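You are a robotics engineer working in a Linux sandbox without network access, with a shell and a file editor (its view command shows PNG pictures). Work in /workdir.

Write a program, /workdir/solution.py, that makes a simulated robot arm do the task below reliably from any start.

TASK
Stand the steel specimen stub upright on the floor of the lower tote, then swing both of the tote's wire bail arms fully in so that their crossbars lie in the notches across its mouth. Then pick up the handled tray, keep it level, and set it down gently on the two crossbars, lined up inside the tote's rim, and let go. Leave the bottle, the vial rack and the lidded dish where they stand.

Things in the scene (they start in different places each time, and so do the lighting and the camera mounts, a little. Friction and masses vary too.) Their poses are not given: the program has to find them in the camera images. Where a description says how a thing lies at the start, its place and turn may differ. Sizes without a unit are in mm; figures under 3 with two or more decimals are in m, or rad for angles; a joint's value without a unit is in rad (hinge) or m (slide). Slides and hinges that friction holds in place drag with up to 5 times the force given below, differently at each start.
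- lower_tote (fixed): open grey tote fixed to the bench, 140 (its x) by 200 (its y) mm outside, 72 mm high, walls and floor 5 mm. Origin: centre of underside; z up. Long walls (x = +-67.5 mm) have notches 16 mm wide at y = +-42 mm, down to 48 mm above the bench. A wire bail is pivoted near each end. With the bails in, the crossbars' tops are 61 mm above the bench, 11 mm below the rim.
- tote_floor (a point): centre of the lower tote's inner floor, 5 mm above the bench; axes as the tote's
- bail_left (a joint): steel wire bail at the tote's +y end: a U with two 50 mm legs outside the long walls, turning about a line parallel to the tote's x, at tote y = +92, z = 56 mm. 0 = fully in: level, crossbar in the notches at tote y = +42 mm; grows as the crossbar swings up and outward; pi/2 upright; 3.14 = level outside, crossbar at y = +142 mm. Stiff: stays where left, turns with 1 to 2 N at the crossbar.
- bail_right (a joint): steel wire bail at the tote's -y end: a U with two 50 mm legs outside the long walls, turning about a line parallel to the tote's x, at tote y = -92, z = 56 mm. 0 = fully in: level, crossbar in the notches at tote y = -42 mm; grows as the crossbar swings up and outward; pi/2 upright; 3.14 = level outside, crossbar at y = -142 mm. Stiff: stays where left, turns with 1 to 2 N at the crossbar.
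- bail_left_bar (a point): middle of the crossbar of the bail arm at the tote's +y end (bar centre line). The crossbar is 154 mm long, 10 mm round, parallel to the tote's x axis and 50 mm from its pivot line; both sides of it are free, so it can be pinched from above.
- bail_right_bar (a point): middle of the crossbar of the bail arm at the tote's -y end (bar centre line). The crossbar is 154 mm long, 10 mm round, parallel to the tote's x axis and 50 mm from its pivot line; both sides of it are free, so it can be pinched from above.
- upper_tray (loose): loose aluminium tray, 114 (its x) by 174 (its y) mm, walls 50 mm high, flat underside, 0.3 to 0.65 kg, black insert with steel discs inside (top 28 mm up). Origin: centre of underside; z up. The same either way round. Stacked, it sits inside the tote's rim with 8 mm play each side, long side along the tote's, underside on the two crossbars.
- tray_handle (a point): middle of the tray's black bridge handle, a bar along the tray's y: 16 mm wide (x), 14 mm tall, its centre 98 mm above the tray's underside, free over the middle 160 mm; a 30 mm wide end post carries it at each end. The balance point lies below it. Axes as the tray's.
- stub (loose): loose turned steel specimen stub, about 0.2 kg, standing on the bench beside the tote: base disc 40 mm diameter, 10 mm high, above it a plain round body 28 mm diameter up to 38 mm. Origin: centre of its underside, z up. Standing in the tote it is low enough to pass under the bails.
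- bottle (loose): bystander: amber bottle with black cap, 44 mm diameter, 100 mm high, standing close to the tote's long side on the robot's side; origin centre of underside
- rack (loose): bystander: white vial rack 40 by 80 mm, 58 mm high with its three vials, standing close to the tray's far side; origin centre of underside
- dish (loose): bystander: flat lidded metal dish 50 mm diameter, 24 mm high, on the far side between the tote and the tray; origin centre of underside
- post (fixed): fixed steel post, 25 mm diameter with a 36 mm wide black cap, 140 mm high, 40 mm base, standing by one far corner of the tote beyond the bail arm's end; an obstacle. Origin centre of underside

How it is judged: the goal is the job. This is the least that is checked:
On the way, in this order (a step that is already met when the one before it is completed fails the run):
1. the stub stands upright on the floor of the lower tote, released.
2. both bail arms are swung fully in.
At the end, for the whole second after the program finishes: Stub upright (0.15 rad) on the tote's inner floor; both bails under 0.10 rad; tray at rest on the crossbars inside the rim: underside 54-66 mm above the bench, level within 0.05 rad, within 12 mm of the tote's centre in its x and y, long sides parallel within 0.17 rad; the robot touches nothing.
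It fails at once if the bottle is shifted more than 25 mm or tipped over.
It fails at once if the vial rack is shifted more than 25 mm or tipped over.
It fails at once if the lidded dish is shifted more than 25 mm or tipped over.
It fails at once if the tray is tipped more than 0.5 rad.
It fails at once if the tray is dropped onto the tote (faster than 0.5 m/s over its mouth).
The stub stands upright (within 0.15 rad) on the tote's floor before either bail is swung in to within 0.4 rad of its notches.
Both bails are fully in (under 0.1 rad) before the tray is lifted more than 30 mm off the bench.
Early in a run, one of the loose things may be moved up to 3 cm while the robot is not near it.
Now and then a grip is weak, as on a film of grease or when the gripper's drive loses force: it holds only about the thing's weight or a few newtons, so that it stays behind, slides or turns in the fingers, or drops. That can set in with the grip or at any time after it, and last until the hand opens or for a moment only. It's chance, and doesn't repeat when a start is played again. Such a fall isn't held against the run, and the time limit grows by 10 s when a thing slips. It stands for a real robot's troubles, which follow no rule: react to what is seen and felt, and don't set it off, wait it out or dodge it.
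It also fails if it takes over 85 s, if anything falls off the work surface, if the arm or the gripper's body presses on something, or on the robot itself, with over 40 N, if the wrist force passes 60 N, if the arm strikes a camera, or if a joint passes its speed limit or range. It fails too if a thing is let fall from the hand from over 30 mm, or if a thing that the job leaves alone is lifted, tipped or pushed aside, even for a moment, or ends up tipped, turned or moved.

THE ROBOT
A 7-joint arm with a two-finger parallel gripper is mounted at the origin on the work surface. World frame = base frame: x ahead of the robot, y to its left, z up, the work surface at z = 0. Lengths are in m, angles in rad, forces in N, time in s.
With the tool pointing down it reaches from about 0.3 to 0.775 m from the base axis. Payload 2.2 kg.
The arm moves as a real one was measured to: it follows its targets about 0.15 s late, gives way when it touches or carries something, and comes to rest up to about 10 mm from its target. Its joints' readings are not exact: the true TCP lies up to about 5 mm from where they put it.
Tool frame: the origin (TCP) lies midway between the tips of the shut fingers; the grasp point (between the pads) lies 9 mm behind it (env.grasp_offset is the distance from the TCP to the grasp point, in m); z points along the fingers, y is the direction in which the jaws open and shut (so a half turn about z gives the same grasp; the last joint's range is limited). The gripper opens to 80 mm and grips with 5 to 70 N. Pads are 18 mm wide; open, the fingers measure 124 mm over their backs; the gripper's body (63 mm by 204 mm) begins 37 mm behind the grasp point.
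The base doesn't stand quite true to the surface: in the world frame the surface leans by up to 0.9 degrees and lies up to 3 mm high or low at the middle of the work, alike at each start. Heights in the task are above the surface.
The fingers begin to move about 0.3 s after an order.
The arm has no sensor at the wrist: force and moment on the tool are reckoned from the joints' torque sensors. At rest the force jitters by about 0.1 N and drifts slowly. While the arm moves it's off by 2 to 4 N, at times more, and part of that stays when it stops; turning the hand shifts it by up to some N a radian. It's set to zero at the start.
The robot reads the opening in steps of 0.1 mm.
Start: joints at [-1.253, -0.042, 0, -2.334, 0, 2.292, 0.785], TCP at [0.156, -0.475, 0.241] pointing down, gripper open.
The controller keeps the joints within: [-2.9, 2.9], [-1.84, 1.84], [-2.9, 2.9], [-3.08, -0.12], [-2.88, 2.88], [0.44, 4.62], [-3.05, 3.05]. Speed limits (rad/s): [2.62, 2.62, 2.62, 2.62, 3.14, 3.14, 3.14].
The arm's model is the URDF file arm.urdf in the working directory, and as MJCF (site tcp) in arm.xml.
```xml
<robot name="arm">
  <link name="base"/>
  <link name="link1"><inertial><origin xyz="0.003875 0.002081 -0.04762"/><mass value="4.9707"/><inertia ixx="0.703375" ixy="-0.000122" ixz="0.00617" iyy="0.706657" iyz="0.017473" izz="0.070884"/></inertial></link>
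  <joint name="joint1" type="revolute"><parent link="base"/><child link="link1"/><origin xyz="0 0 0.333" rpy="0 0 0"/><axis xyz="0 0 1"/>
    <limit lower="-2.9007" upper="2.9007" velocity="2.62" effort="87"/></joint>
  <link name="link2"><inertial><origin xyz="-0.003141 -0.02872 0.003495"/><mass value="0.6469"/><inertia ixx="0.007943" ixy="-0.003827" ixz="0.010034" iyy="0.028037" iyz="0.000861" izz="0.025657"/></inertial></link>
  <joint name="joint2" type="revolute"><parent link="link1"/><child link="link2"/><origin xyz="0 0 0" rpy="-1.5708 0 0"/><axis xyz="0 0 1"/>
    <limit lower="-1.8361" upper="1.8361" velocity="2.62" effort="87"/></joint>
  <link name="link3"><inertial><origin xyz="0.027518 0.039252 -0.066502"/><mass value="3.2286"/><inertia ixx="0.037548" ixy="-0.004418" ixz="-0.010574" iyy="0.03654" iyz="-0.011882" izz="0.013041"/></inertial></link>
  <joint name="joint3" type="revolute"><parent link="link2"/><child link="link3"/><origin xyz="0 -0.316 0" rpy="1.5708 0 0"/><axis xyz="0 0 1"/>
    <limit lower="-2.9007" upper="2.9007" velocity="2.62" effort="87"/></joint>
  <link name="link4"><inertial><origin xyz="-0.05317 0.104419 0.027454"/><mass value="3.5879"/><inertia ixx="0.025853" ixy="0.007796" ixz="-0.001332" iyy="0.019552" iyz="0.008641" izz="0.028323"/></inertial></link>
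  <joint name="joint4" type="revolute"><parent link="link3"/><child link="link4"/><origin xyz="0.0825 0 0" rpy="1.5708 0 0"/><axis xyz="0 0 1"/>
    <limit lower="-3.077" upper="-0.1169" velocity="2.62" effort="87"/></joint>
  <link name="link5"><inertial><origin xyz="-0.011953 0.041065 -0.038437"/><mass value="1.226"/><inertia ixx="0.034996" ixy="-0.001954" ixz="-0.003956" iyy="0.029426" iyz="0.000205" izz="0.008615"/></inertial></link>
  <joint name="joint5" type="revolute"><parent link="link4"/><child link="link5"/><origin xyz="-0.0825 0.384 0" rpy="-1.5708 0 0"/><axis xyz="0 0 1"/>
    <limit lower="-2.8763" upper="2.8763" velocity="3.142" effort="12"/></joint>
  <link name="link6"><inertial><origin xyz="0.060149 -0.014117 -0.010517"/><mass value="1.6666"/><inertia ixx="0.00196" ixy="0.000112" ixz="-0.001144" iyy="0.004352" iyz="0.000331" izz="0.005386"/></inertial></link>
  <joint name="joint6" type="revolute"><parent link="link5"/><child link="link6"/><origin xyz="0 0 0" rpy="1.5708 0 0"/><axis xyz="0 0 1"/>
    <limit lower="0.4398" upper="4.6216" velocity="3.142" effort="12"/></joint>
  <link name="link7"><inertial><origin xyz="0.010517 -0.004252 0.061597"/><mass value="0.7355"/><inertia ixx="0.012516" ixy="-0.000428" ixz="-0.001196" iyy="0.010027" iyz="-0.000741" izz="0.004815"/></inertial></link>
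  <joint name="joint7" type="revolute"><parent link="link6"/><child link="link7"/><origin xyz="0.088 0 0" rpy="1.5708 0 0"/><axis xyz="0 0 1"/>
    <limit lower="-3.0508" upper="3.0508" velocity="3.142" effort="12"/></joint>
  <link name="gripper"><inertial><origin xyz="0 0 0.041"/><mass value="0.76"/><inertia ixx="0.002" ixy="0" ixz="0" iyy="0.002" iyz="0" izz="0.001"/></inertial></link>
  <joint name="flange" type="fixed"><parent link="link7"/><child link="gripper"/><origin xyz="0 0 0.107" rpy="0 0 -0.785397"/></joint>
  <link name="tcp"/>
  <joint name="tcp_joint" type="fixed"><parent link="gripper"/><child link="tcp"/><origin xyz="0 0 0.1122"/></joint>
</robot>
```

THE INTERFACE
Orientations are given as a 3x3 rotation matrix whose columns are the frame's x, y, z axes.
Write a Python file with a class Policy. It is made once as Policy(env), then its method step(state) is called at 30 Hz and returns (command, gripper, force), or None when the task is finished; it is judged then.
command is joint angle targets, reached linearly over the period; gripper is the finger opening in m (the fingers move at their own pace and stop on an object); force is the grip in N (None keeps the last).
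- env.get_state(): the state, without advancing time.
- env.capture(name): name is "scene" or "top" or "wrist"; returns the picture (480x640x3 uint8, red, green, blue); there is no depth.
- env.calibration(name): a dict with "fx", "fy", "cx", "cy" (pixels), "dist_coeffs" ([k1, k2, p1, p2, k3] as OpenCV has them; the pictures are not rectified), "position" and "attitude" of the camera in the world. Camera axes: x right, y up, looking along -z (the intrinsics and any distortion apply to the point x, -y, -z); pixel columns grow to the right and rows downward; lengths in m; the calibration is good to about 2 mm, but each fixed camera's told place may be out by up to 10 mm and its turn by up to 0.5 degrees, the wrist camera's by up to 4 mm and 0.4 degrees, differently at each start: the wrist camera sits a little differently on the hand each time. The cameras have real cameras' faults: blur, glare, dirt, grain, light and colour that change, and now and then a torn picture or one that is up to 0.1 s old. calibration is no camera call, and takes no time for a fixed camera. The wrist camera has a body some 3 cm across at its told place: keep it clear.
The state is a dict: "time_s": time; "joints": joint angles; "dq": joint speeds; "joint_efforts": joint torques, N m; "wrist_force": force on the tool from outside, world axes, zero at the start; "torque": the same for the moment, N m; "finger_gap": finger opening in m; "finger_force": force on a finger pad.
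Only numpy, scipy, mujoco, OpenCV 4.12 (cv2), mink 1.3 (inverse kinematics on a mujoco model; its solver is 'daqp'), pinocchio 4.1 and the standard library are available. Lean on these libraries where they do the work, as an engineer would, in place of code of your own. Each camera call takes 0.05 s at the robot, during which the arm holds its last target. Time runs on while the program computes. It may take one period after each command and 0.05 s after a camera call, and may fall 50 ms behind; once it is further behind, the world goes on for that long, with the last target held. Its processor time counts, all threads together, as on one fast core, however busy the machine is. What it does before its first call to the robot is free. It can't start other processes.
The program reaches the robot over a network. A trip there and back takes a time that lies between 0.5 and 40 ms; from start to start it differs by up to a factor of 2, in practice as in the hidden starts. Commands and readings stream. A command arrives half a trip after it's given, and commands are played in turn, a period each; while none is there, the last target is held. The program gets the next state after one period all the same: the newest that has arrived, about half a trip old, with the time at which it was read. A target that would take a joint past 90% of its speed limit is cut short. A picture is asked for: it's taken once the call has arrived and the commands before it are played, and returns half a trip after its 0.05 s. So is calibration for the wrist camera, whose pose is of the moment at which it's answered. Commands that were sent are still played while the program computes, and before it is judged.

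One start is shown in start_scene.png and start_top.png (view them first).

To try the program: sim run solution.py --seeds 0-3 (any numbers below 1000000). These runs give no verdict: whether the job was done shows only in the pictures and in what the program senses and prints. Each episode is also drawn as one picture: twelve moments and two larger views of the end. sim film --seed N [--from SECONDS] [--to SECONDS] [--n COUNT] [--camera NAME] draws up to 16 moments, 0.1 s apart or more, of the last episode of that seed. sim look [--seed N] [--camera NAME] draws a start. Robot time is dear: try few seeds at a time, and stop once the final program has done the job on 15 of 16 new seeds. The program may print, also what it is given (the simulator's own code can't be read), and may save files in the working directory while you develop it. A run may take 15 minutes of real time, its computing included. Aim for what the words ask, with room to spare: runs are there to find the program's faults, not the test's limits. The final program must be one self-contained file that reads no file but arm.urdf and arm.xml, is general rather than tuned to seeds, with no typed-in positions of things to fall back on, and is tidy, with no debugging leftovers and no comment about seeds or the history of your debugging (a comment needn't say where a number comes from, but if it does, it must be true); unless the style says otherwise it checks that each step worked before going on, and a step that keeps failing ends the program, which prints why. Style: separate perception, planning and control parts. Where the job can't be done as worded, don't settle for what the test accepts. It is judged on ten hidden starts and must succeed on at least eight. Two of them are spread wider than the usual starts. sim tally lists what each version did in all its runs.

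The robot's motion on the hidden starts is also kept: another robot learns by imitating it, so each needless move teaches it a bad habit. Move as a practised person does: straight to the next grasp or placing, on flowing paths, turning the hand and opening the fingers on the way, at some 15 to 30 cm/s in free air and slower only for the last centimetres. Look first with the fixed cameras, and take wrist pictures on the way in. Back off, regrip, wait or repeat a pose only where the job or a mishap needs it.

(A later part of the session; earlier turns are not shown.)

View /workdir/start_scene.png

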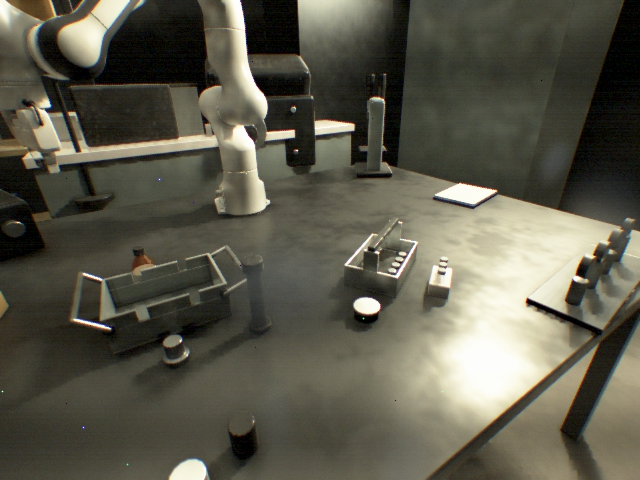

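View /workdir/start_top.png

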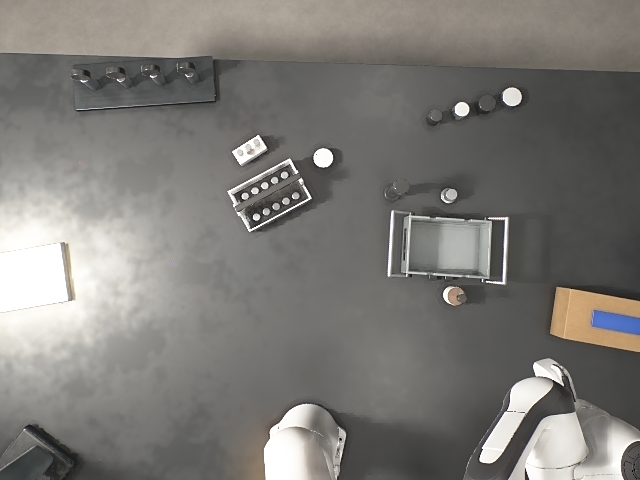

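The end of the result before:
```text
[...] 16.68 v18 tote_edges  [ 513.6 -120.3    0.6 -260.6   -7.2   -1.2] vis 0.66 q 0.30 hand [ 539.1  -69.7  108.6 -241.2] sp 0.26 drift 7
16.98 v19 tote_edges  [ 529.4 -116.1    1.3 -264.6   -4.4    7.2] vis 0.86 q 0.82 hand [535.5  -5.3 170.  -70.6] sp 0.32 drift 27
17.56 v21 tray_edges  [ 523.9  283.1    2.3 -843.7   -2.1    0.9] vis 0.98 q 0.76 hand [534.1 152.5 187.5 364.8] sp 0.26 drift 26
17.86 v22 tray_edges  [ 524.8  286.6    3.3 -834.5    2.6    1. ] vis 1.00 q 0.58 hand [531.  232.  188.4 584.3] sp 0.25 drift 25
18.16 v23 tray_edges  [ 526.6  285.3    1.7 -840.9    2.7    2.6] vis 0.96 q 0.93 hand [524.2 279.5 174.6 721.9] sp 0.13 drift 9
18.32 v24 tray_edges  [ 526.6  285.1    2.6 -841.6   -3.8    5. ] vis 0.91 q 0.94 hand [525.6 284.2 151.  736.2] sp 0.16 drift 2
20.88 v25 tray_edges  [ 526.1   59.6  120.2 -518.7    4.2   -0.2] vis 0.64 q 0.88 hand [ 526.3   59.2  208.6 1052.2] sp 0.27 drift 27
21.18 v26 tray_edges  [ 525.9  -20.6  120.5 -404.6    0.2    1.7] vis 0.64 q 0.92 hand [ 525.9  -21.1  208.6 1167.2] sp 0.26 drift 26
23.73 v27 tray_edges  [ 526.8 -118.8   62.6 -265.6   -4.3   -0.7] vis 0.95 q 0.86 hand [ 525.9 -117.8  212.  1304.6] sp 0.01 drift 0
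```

View /workdir/pics/film_32_0.png

```bash
cd /workdir; python dev/an.py last steps 7.4 24 3 | cut -c1-170 | sed 's/cpu.*//; s/  */ /g; s/swing_bail/sb/;s/stack_tray/st/'
```

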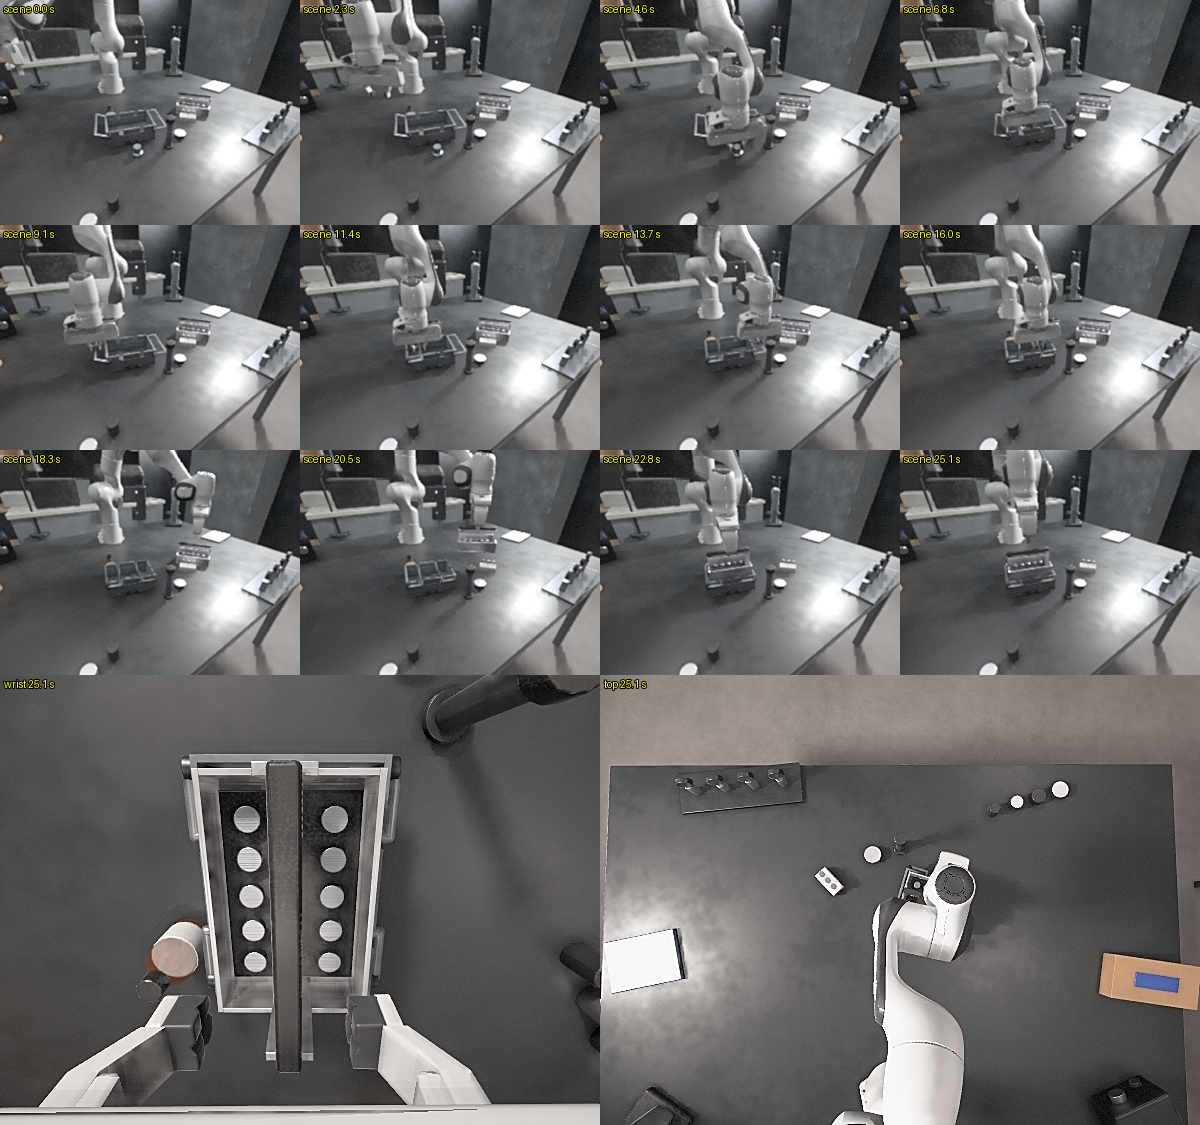

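```text
7.41 sb/travel [25.7 -9.7 33.5] err [ 0.9 0.2 -2. 0.5 -2.4 0.1] F [-6.1 -0.8 -2.7] gap 43.8 0.0 
7.51 sb/travel [ 26.1 -10.7 44.2] err [ 2.1 1.3 -2.7 -0.2 -3.1 0.1] F [-4.5 0.9 -3.2] gap 44.0 0.0 
7.67 sb/travel [ 22.8 -26.3 75.8] err [ 3.1 0.8 0.9 -0.7 -3.2 0. ] F [-4.4 0.3 -1.2] gap 36.3 0.0 
7.77 sb/travel [ 17.1 -44.6 95.5] err [ 2. -0.2 3.1 -1.6 -2.7 -0. ] F [-3.8 1.2 -0.7] gap 28.0 0.0 
7.92 sb/travel [ 5.1 -83.3 110.7] err [-1.1 -2.9 3.1 -1.7 -1.5 -0.1] F [-4.6 -0.4 -1.1] gap 26.1 0.0 
8.03 sb/travel [ -2.8 -106.2 111.6] err [-2.7 -3.4 1.5 -2. 1.8 0.4] F [-6. -0.8 0.4] gap 26.0 0.0 
8.12 sb/travel [ -8. -121.8 109.5] err [-2. -1.6 -0.3 -0.8 3.2 0.7] F [-5.3 -0.4 -0.2] gap 26.0 0.0 
8.22 sb/travel [ -11.4 -130.9 107.1] err [-1.2 0.2 0.7 0.1 1.4 0.4] F [-6.7 -1.1 1.5] gap 26.0 0.0 
8.32 sb/travel [ -12.1 -134.3 99.9] err [-0.2 1.4 1.4 0.6 -0.1 0.1] F [-6.7 -2.6 3. ] gap 26.0 0.0 
8.43 sb/close_on [ -12.6 -134.3 87.7] err [-0.1 2.3 0.1 0.9 -0.4 0.1] F [-6.8 -1.5 1.3] gap 26.0 0.0 
8.53 sb/close_on [ -12.5 -134.5 75.1] err [ 0. 2.1 -1.6 0.6 -0.3 0.2] F [-5.9 -1.4 0. ] gap 26.0 0.0 
8.62 sb/close_on [ -12. -135.2 66.8] err [ 0.5 1.3 -2.5 0. -0.4 0.2] F [-6.3 -1.7 -0.8] gap 26.0 0.0 
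8.72 sb/close_on [ -11.4 -135.8 64.3] err [ 0.8 0.6 -1.8 -0.3 -0.5 0.1] F [-6.5 -1.1 -0.2] gap 26.0 0.0 
8.82 sb/close_on [ -10.5 -136.3 64.9] err [ 1.7 -0.2 -0.8 -0.3 -2.5 -0.3] F [-6.4 -0.9 -0.2] gap 20.5 0.0 
8.93 sb/close_on [ -10.3 -136.5 65.1] err [ 1.8 -0.4 -0.6 -0.2 -2.9 -0.4] F [-6.6 -0.7 -0.2] gap 11.1 0.0 
9.03 sb/tick [ -10.3 -136.8 65.3] err [ 1.6 -0.7 -0.4 -0.3 -3. -0.2] F [-5.2 -2.2 -2.2] gap 9.6 20.0 
9.12 sb/tick [ -10.3 -136.8 65.3] err [ 1.6 -0.7 -0.4 -0.3 -3. -0.2] F [-4.9 -1.6 -2.4] gap 9.6 20.0 
9.22 sb/tick [ -10.3 -136.8 65.3] err [ 1.6 -0.8 -0.8 -0.3 -3.1 -0.2] F [-4.9 -2.1 -3.3] gap 9.6 20.0 
9.32 sb/tick [ -10.2 -136.2 66.3] err [ 1.5 -1.6 -2.2 0.5 -3.6 -0.2] F [-5.8 -4.8 -4.9] gap 9.6 20.0 
9.43 sb/tick [ -10.2 -134.2 70.3] err [ 1.1 -3.3 -3.5 -0.4 -3.9 -0.3] F [-6.8 -6.9 -6.3] gap 9.6 20.0 
9.53 sb/tick [ -10.1 -129.7 77.5] err [ 0.7 -5.1 -3.1 -1.4 -4.1 -0.3] F [-6.3 -8.3 -5. ] gap 9.6 20.0 
9.62 sb/tick [ -10. -122.7 85.4] err [ 0.5 -6.2 -1. -2.1 -5.1 -0.5] F [-7.3 -8.8 -2.2] gap 9.6 20.0 
9.72 sb/tick [ -9.8 -114.3 91.9] err [ 0.4 -6.9 1.4 -2.7 -6.9 -0.7] F [ -7.6 -10.8 0.2] gap 9.6 20.0 
9.82 sb/tick [ -9.7 -105.1 96.5] err [ 0.4 -7.5 3.9 -3.1 -9. -0.9] F [ -7.8 -10.3 4.1] gap 9.6 20.0 
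9.93 sb/tick [ -9.5 -95.3 99.3] err [ 0.6 -7.7 6.5 -3.3 -11.3 -1.1] F [-7.8 -9.7 7.8] gap 9.6 20.0 
10.03 sb/tick [ -9.3 -84.5 99.6] err [ 1. -6.9 8.6 -2.7 -11.3 -0.9] F [-7.6 -8.4 4.6] gap 9.6 20.0 
10.12 sb/tick [ -9. -73.5 96. ] err [ 1.7 -5.2 8.7 -1.8 -11.4 -0.6] F [-5.2 -4.5 6.8] gap 9.6 20.0 
10.22 sb/tick [ -8.7 -63.3 89.8] err [ 2.5 -3.5 8. -0.9 -11.2 -0.4] F [-4.9 -5.8 5. ] gap 9.6 20.0 
10.32 sb/tick [ -8.5 -55.1 82. ] err [ 3. -2.5 7.2 -0.5 -12. -0.3] F [-3.8 -4.7 6. ] gap 9.6 20.0 
10.43 sb/tick [ -8.4 -48.9 73.4] err [ 3.3 -1.9 6.9 -0.2 -13.6 -0.2] F [-3.9 -2.9 5.8] gap 9.6 20.0 
10.53 sb/tick [ -8.2 -44.5 64.1] err [ 3.6 -1.3 6.8 0.3 -12.4 0. ] F [-4.7 -1.7 5.1] gap 9.6 20.0 
10.62 sb/tick [ -8.1 -41.8 54.9] err [ 3.9 -0.5 6.3 0.9 -11.6 0.1] F [-3.6 -1. 5.4] gap 9.6 20.0 
10.72 sb/tick [ -8.1 -40.9 48.5] err [ 4.1 0. 5.7 1.4 -11. 0.2] F [-3.4 -0.8 5.7] gap 9.6 20.0 
10.82 sb/tick [ -8.1 -40.7 44.8] err [ 4.2 0.3 6.2 1.7 -10.6 0.2] F [-3.8 -0.8 6.1] gap 9.6 20.0 
10.93 sb/let_go [ -7.9 -40.6 42.8] err [ 4.4 0.3 8.2 1.8 -11.3 0.2] F [-13.2 2.7 16.2] gap 9.6 20.0 
11.03 sb/let_go [ -8.1 -40.6 42.7] err [ 4.3 0.3 12.1 1.8 -11.2 0.2] F [-10.7 2. 18.4] gap 9.6 20.0 
11.12 sb/let_go [ -8.1 -40.6 43. ] err [ 4.2 0.3 11.3 1.8 -11.5 0.2] F [-3.7 -0.5 5.1] gap 9.6 20.0 
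11.22 sb/let_go [ -8.1 -40.6 43.9] err [ 4.2 0.3 5.8 1.8 -11.6 0.2] F [-1.9 -1.6 -2.4] gap 9.6 20.0 
11.32 sb/travel [-10.2 -40.6 43.2] err [ 2.2 0.9 1.5 1.8 -4.3 0.4] F [-6.4 -1.7 -0.9] gap 15.0 0.0 
11.43 sb/travel [-12.6 -40.5 41.9] err [-0.1 1.7 0. 1.8 0.5 0.6] F [-6.4 -1.2 -0.7] gap 23.6 0.0 
11.53 sb/travel [-12.6 -40.5 42.8] err [-0.1 1.6 -1. 1.7 0.5 0.6] F [-6.4 -1. -1.6] gap 25.7 0.0 
11.62 sb/travel [-11.9 -40.7 50. ] err [ 0.5 1.3 -1.7 1.5 0.1 0.4] F [-6.9 -0.7 -2.6] gap 26.0 0.0 
11.72 sb/travel [-11.1 -40.5 64.8] err [ 0.8 0.1 -0.5 1.2 -0.1 0.4] F [-5.1 -1.8 -2.2] gap 26.0 0.0 
11.89 sb/travel [-10.5 -30.2 91.4] err [-0.3 -2.5 5.2 0.1 -0. 0.3] F [-4.5 -2.5 -0.5] gap 26.0 0.0 
11.99 sb/travel [-10.5 -15. 97.9] err [-1.5 -2.4 5.5 0.1 0.4 0.3] F [-6.2 -4.2 0.1] gap 26.0 0.0 
12.16 sb/travel [-10.2 28.5 94.9] err [-1.9 2.4 1.8 0.5 1.8 0.1] F [-6.4 -2. -0.8] gap 26.0 0.0 
12.26 sb/travel [-7.8 56.1 93.2] err [-1.1 3. 0.1 1.4 0.3 0.3] F [-8. -1.2 -0.7] gap 26.0 0.0 
12.36 sb/travel [-4.9 81.3 92.6] err [-0.6 0.9 -0.2 -0.1 -0.3 0.4] F [-7.1 -1.9 0.5] gap 26.0 0.0 
12.52 sb/travel [ -1.2 119.3 93.1] err [ 1. 2.7 0.4 -0. -0.3 0.4] F [-4.6 -0.9 -0.8] gap 26.0 0.0 
12.62 sb/travel [ -0.6 133.2 92.7] err [ 0.5 1.9 0.5 -0. 0.6 0.2] F [-5.7 -1. -0. ] gap 26.0 0.0 
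12.72 sb/travel [ -0.4 138.9 89.8] err [-0.4 -0.2 1.1 -0.5 2.9 -0.5] F [-5.7 -1. 0.5] gap 26.0 0.0 
12.82 sb/travel [ -0.5 139.8 82.1] err [-1.1 -1.8 1.3 -0.8 4.2 -0.9] F [-4.8 -0.5 1.3] gap 26.0 0.0 
12.92 sb/close_on [ -1. 139.6 70.2] err [-1.5 -2. 0.4 -0.8 3.8 -0.8] F [-6.1 -2.3 1. ] gap 26.0 0.0 
13.02 sb/close_on [ -1.2 140. 57.8] err [-1.6 -1.5 -1.1 -0.1 3.2 -0.6] F [-5.1 -2.3 0. ] gap 26.0 0.0 
13.12 sb/close_on [ -1.1 140.7 49.4] err [-1.1 -0.9 -1.8 0.5 2.4 -0.4] F [-5.6 -1.2 0.3] gap 26.0 0.0 
13.22 sb/close_on [ -0.6 141.4 46.8] err [-0.5 -0.4 -1.2 0.8 1.5 -0.1] F [-5.8 -1.6 0.4] gap 26.0 0.0 
13.32 sb/close_on [ 0.3 142. 47.4] err [ 0.6 -0.1 -0.1 0.8 -0.5 0.5] F [-6.6 -2.3 0.4] gap 20.5 0.0 
13.42 sb/close_on [ 0.7 142.3 47.7] err [ 1. 0.2 0.2 0.7 -1.4 0.9] F [-3.6 12.7 -2.3] gap 11.2 10.0 
13.52 sb/tick [ 0.8 143.4 47.8] err [ 1.3 1.2 0.3 0.9 -2.7 0.2] F [-5.8 -0.2 -2.9] gap 9.6 20.0 
13.62 sb/tick [ 0.7 143.4 47.8] err [ 1.3 1.2 0.2 0.9 -2.7 0.2] F [-5.6 -0.8 -2.3] gap 9.6 20.0 
13.72 sb/tick [ 0.8 143.4 47.8] err [ 1.3 1.2 -0.1 0.8 -2.7 0.2] F [-5.7 -0.7 -2.7] gap 9.6 20.0 
13.82 sb/tick [ 0.8 143.4 48.2] err [ 1.5 1.6 -2.6 0.8 -3.1 0.3] F [-4.3 -0.4 -6.6] gap 9.6 20.0 
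13.92 sb/tick [ 0.9 143. 50.9] err [ 1.9 2.6 -6.2 0.4 -3.1 0.2] F [-4.2 2.8 -9.9] gap 9.6 20.0 
14.02 sb/tick [ 0.9 141.8 57.3] err [ 2.5 4.7 -8.4 1.4 -2.8 0.1] F [-4. 5.9 -9.7] gap 9.6 20.0 
14.12 sb/tick [ 0.8 138.8 66.5] err [ 3.1 7. -7.6 2.7 -2.8 0.2] F [-4.2 7.4 -7.6] gap 9.6 20.0 
14.22 sb/tick [ 0.7 133.8 75.9] err [ 3.4 9. -5.3 3.9 -3.8 0.4] F [-4.4 8.8 -5.3] gap 9.6 20.0 
14.32 sb/tick [ 0.5 127. 84.4] err [ 3.6 10.4 -2.4 4.8 -5.4 0.9] F [-4.5 10.2 -2.3] gap 9.6 20.0 
14.42 sb/tick [ 0.3 119.2 91.2] err [ 3.8 11.8 0.5 5.7 -7.1 1.5] F [-4.2 10.7 1. ] gap 9.6 20.0 
14.52 sb/tick [ 0.1 110.4 96.4] err [ 3.8 12.8 3.7 6.5 -8.7 2.1] F [-5.9 11.5 5. ] gap 9.6 20.0 
14.62 sb/tick [ -0.1 100.8 99.8] err [ 3.6 13.2 7.1 6.8 -10.8 2.5] F [-6.6 10.8 8.1] gap 9.6 20.0 
14.72 sb/tick [ -0.4 89.9 101.3] err [ 3. 12.2 10.6 6.3 -10.3 2.2] F [-7.8 10.3 9.2] gap 9.6 20.0 
14.82 sb/tick [-0.7 78.1 98.2] err [ 2.1 9.8 11.4 4.2 -7.4 1.5] F [-6.6 6.8 9.2] gap 9.6 20.0 
14.92 sb/tick [-0.9 66.7 91.8] err [ 1. 6.8 10.6 2.4 -5.8 1.1] F [-6.2 4.5 8.2] gap 9.6 20.0 
15.02 sb/tick [-1.1 57.6 83.4] err [ 0.3 4.8 9.4 1.3 -4.3 0.8] F [-7.4 3.9 8.5] gap 9.6 20.0 
15.12 sb/tick [-1.3 51. 74.2] err [-0.2 3.7 8.6 0.7 -3.3 0.6] F [-8.5 2.4 9.4] gap 9.6 20.0 
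15.22 sb/tick [-1.4 46.7 64.8] err [-0.5 2.9 8.4 0.3 -4. 0.7] F [-8.5 0.5 9.5] gap 9.6 20.0 
15.32 sb/tick [-1.4 44.3 56. ] err [-0.7 2.1 8. -0.3 -3.2 0.6] F [-8.1 -0.6 8.6] gap 9.6 20.0 
15.42 sb/tick [-1.4 43.4 50.2] err [-0.9 1.6 7.8 -0.7 -2.4 0.5] F [-9.2 -0.7 7.9] gap 9.6 20.0 
15.52 sb/tick [-1.5 43.2 46.7] err [-1. 1.3 8.5 -1. -2. 0.5] F [-9.4 -1.2 8.4] gap 9.6 20.0 
15.62 sb/let_go [-1.4 43.1 43.5] err [-0.9 1.3 9.3 -1.1 -2.5 0.6] F [-16.8 0.1 29.7] gap 9.6 20.0 
15.72 sb/let_go [-1.4 43.1 43.6] err [-0.9 1.3 13.4 -1.1 -2.6 0.6] F [-15.2 0.4 20.8] gap 9.6 20.0 
15.82 sb/let_go [-1.4 43.1 43.9] err [-0.9 1.3 12.6 -1.2 -2.9 0.6] F [-7.6 -0.3 7.1] gap 9.6 20.0 
15.92 sb/let_go [-1.4 43.1 44.2] err [-0.9 1.3 6.3 -1.2 -3. 0.6] F [-3.9 -1. -2.6] gap 9.6 20.0 
16.02 st/travel [-1.7 42.8 44. ] err [-1.3 1.1 1.7 -1.5 -1.6 0.4] F [-5.8 -1.4 -0.2] gap 15.0 0.0 
16.12 st/travel [-1.9 42.4 43.9] err [-1.6 0.7 1.3 -1.8 -1.1 0.3] F [-5.7 -1.2 -0.2] gap 23.6 0.0 
16.22 st/travel [-1. 42.2 44.4] err [-0.8 0.3 0.5 -1.1 -2.1 0.5] F [-6.1 -1.1 -0.8] gap 25.7 0.0 
16.32 st/travel [ 0.2 42.3 48.6] err [ 0.3 0. -1.7 -0.5 -2.2 0.5] F [-7.3 -1.3 -2.3] gap 26.0 0.0 
16.42 st/travel [ 1.5 42.5 60.7] err [ 1.6 -0.3 -2.5 -0.4 -2. 0.4] F [-6.7 -1.2 -3.9] gap 26.0 0.0 
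16.57 st/travel [ 1.8 46.6 95.7] err [ 2.8 -2.7 0.9 -3.7 -1.5 0.3] F [-5.1 -2.3 -1.2] gap 26.3 0.0 
16.74 st/travel [ -5.7 69.4 134.8] err [ 1.8 -1.2 3.4 -3.5 -0.3 -0. ] F [-6.1 -1.1 -0.4] gap 38.3 0.0 
16.84 st/travel [-12.9 90.3 154.6] err [ 0.6 -0.4 1.8 -4.9 0.2 -0.2] F [-6.1 -3.8 -0.1] gap 39.8 0.0 
17.01 st/travel [-27.5 134.4 180.3] err [ 0.1 3.3 2.3 6.3 -0.4 -0.2] F [-6.9 -4.8 0.6] gap 39.9 0.0 
17.11 st/travel [-35.2 159.5 188.2] err [-0.1 2.5 2.8 1.6 -0.8 -0.2] F [-7.3 -4.4 1.7] gap 39.9 0.0 
17.21 st/travel [-42.1 183.5 188.7] err [-0.7 -0.3 1.5 1.5 -1.3 -0.3] F [-8.2 -4.8 -0.4] gap 39.9 0.0 
17.37 st/travel [-53.3 227.6 186.1] err [ 0.4 1.7 -1. 4.4 -1.7 -0.4] F [-7. -5.9 -0.8] gap 39.9 0.0 
17.47 st/travel [-60.3 252.4 185.7] err [ 0.7 0.5 -1.3 2.4 -1.4 -0.4] F [-8.4 -8.2 -1.4] gap 39.9 0.0 
17.62 st/travel [-72.3 294.4 186.6] err [ 1.1 1.4 -0.3 6.8 -2.3 -0.6] F [-8.6 -4.8 -1.7] gap 39.9 0.0 
17.73 st/travel [-80.1 319.3 186.6] err [ 0.8 0.6 -0.2 2.1 -1.7 -0.7] F [-7.9 -5.5 -1.1] gap 39.9 0.0 
17.89 st/travel [-95.2 356.6 185.9] err [ 1. 1.6 0.3 7.6 -1.5 -0.7] F [-6.2 -6.1 -1.3] gap 39.9 0.0 
17.99 st/travel [-103.8 372.4 182.8] err [-0.6 1.8 1.1 6.1 0. -0.4] F [-7.8 -6.2 2.2] gap 39.9 0.0 
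18.09 st/travel [-106.1 381.9 174.7] err [-0.4 -0.5 1.2 3.2 1.7 -0.1] F [-7.3 -6.7 2.3] gap 39.9 0.0 
18.26 st/travel [-106.2 387.7 150.3] err [ 1. -1.3 -1.1 2.5 3.4 0.3] F [-8.4 -7.1 0.4] gap 39.9 0.0 
18.42 st/travel [-105.8 387.3 124.8] err [ 0.3 -1.4 -2.1 3.7 2.7 -0.2] F [-8. -8. 0.7] gap 39.9 0.0 
18.52 st/travel [-105.6 387.5 110.3] err [ 0.3 -1.1 -1.7 1.5 1.7 -0.5] F [-7.2 -7.5 1.4] gap 39.9 0.0 
18.62 st/close_on [-105.7 387.4 98.6] err [ 0.3 -1.1 -1.4 -0.3 1.1 -0.7] F [-8.1 -6.9 -0.2] gap 39.9 0.0 
18.72 st/close_on [-105.9 387.2 91.1] err [ 0.1 -1.2 -1. -1.2 0.8 -0.8] F [-8.7 -6.8 -0.4] gap 39.9 0.0 
18.82 st/close_on [-105.9 387.2 88.5] err [ 0.1 -1.2 -0.1 -1.5 0.6 -0.8] F [-8.3 -6.4 -0.5] gap 39.9 0.0 
18.92 st/close_on [-105.5 387.6 88.9] err [ 0.6 -1. 0.8 -1.6 -0.4 -1.1] F [-7.9 -7. -0.1] gap 37.3 0.0 
19.02 st/close_on [-105.3 387.8 89.1] err [ 0.8 -0.8 1.1 -1.6 -1. -1.2] F [-7.8 -7.3 -0.6] gap 28.4 0.0 
19.12 st/close_on [-105.4 387.8 89. ] err [ 0.8 -0.8 1. -1.5 -0.9 -1.1] F [-7.6 -7.1 -0.5] gap 18.5 0.0 
19.22 st/set_down [-105.6 388.1 89. ] err [ 0.6 -0.5 0.9 -1.3 -1. -0.9] F [-8.1 -7. -0.2] gap 15.6 65.0 
19.32 st/set_down [-105.6 388.1 89. ] err [ 0.7 -0.4 1. -1.3 -1.1 -0.9] F [-8.7 -7.8 -0.4] gap 15.6 65.0 
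19.42 st/set_down [-105.5 388.2 89.1] err [ 0.8 -0.3 0.5 -1.3 -1.4 -1. ] F [-8. -7.5 -4.7] gap 15.6 65.0 
19.52 st/set_down [-105.7 388.4 90.6] err [ 0.7 -0.2 -2.3 -1. -0.9 -0.7] F [-7.3 -6.9 -7.6] gap 15.6 65.0 
19.62 st/set_down [-105.9 388.7 98.9] err [ 0.5 0.2 -4.7 -0.5 0.5 -0.1] F [-6.6 -5.9 -8.5] gap 15.6 65.0 
19.72 st/set_down [-105.7 389. 116.6] err [ 0.6 0.4 -4.2 -0.3 0. -0.1] F [-7.5 -6.8 -7.7] gap 15.6 65.0 
19.82 st/set_down [-105.6 388.4 140.5] err [ 0.3 0.9 -1.5 -1.8 -1. -0.4] F [-8. -6.8 -6.9] gap 15.6 65.0 
19.92 st/set_down [-104.3 384.2 165.3] err [ 0.3 1.8 1.4 -2.2 -1.1 -0.4] F [-7. -5.3 -5.4] gap 15.6 65.0 
20.02 st/set_down [-100.8 373.2 186.5] err [ 0.6 1.8 2.8 -2.4 -0.9 -0.4] F [-7.8 -3.6 -5.6] gap 15.6 65.0 
20.12 st/set_down [-95.3 354.4 200.7] err [ 0.9 0.6 2.7 -2.4 -0.2 -0.2] F [-7.9 -3.8 -4.6] gap 15.6 65.0 
20.22 st/set_down [-88.5 329.7 206.9] err [ 0.9 -1. 1.4 -1.9 1.2 0.4] F [-7.7 -6.2 -4.8] gap 15.6 65.0 
20.32 st/set_down [-81.7 302.3 207.3] err [ 0.3 -2.6 -0.3 -1. 5. 2.5] F [-6.8 -6.9 -4.5] gap 15.6 65.0 
20.42 st/set_down [-74.6 276. 205.8] err [ 0.3 -2.7 -1.9 -0.2 4.3 2.7] F [-6.1 -7. -6.1] gap 15.6 65.0 
20.52 st/set_down [-67.7 250.7 205.5] err [ 0.2 -2. -2.3 0.6 3.5 2.5] F [-6.9 -6.6 -5.9] gap 15.6 65.0 
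20.62 st/set_down [-60.7 225.3 206.2] err [ 0.3 -1.4 -1.7 1.1 2.5 2.1] F [-6.3 -6.4 -6.1] gap 15.6 65.0 
20.72 st/set_down [-53.7 199.3 206.9] err [ 0.2 -1.2 -1. 1.3 1.9 1.9] F [-6.1 -6.1 -5.3] gap 15.6 65.0 
20.82 st/set_down [-46.7 173.2 207.2] err [ 0.1 -1.3 -0.8 1.3 1.6 1.8] F [-7.8 -7.8 -4.7] gap 15.6 65.0 
20.98 st/set_down [-35.3 130.6 207.2] err [-0.1 -2.7 -0.9 1.4 1.1 1.8] F [-6.8 -8. -5.3] gap 15.6 65.0 
21.07 st/set_down [-28.7 106. 207.3] err [-0.1 -1. -0.9 1.1 0.5 2.1] F [-6.2 -7.5 -5.2] gap 15.6 65.0 
21.24 st/set_down [-17.5 61.9 208.1] err [-0.9 -1.6 -0.3 3. -1.7 0.3] F [ -6.4 -10.7 -4.6] gap 15.6 65.0 
21.34 st/set_down [-10.9 38.4 208.4] err [-0.7 -1. -0. 0. -2. -2.1] F [-6.5 -8.6 -4.7] gap 15.6 65.0 
21.44 st/set_down [ -5. 19.9 208. ] err [-0. -0.6 0.1 1. -2.1 -3. ] F [-6.2 -8. -6. ] gap 15.6 65.0 
21.54 st/set_down [ -1.4 7.5 205.1] err [ 0.2 -0.3 0.6 1. -1.9 -0.8] F [-5.7 -9.3 -5.3] gap 15.6 65.0 
21.64 st/set_down [ 0.2 1.8 197.4] err [ 0.3 0.3 0.7 0.2 -1.9 1. ] F [-5.7 -9.5 -5.6] gap 15.6 65.0 
21.74 st/set_down [ 0.7 1.1 185.6] err [ 0.7 1.2 -0. -0.6 -1.9 1.5] F [-5.1 -8.7 -4.9] gap 15.6 65.0 
21.84 st/set_down [ 0. 1.3 173.1] err [ 0.2 1.8 -1.8 -0.1 -2. 2.2] F [-5.6 -8.6 -5.1] gap 15.6 65.0 
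21.94 st/set_down [ -0.3 1.2 164.4] err [-0.1 1.7 -2.5 -0.3 -2. 2.4] F [-5.8 -9.4 -4.5] gap 15.6 65.0 
22.04 st/set_down [ -0.1 1.1 160.1] err [ 0.1 1.6 -1.5 -0.5 -2.1 1.4] F [-6.3 -9.2 -4.5] gap 15.6 65.0 
22.14 st/set_down [ 0.1 0.9 158.3] err [ 0.3 1.4 0.2 -0.8 -2.1 0.3] F [-6.1 -9.4 -4.2] gap 15.6 65.0 
22.24 st/set_down [ 0.1 0.7 156.8] err [ 0.2 1.2 1.6 -1.1 -2.2 -0.3] F [-6.5 -9. -4. ] gap 15.6 65.0 
22.34 st/set_down [ -0.2 0.6 154. ] err [-0. 1.1 1.8 -1.4 -2.2 -0.3] F [-5.9 -9.2 -4.3] gap 15.6 65.0 
22.44 st/set_down [ -0.3 0.4 150.4] err [-0.2 1.1 1.2 -1.6 -2.2 -0. ] F [-7.6 -7. 1. ] gap 15.6 65.0 
22.54 st/let_go [ 0.8 0.2 149.9] err [ 0.8 0.6 3.7 -1.5 -2. -5. ] F [-6.6 -8.4 0.3] gap 15.6 65.0 
22.64 st/let_go [ 1. 0.2 149.7] err [ 1. 0.4 4.5 -1.6 -2. -6. ] F [-7. -8.4 1.8] gap 15.6 65.0 
22.74 st/let_go [ 0.8 0. 149.9] err [ 0.8 0.3 2. -1.6 -1.8 -5.2] F [-5.2 -9.3 -1.3] gap 15.6 65.0 
22.84 st/rise_to [ 0.6 -0. 149.8] err [ 0.6 0.3 1.1 -1.6 -1.8 -4.5] F [-5.7 -9. -0.1] gap 18.4 0.0 
22.94 st/rise_to [ 0.5 -0.1 149.7] err [ 0.5 0.3 1. -1.6 -1.8 -4. ] F [-5.6 -8.8 -0.2] gap 27.2 0.0 
23.04 st/rise_to [ 0.4 -0.1 149.8] err [ 0.4 0.4 0.4 -1.6 -1.7 -3.5] F [-5.6 -9.1 -0.4] gap 37.0 0.0 
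23.14 st/rise_to [ 0.3 -0.1 152.4] err [ 0.3 0.4 -1.6 -1.6 -1.7 -2.2] F [-5.2 -9.3 -2.7] gap 46.7 0.0 
23.24 st/rise_to [ 0.7 -0. 162.1] err [ 0.6 0.3 -2.3 -1.6 -1.6 -1.4] F [-6.7 -8.9 -2.2] gap 49.6 0.0 
23.34 st/rise_to [ 1.2 0.1 178.4] err [ 0.9 0.2 -0.8 -1.7 -1.5 -1.3] F [-5.4 -9.3 -2.3] gap 49.9 0.0 
23.44 st/rise_to [ 1.1 0.1 195.5] err [ 0.8 0.2 1.6 -1.7 -1.4 -1.2] F [-6. -9.4 -0.8] gap 50.0 0.0 
23.54 st/rise_to [ 0.6 0.1 207.3] err [ 0.2 0.4 2.8 -1.7 -1.3 -1. ] F [-5.4 -9.7 -0.2] gap 50.0 0.0 
23.64 st/picture [ 0.1 0.1 211.1] err [-0.3 0.5 2. -1.7 -1.3 -0.4] F [ -5.8 -11.1 -1.3] gap 50.0 0.0
```

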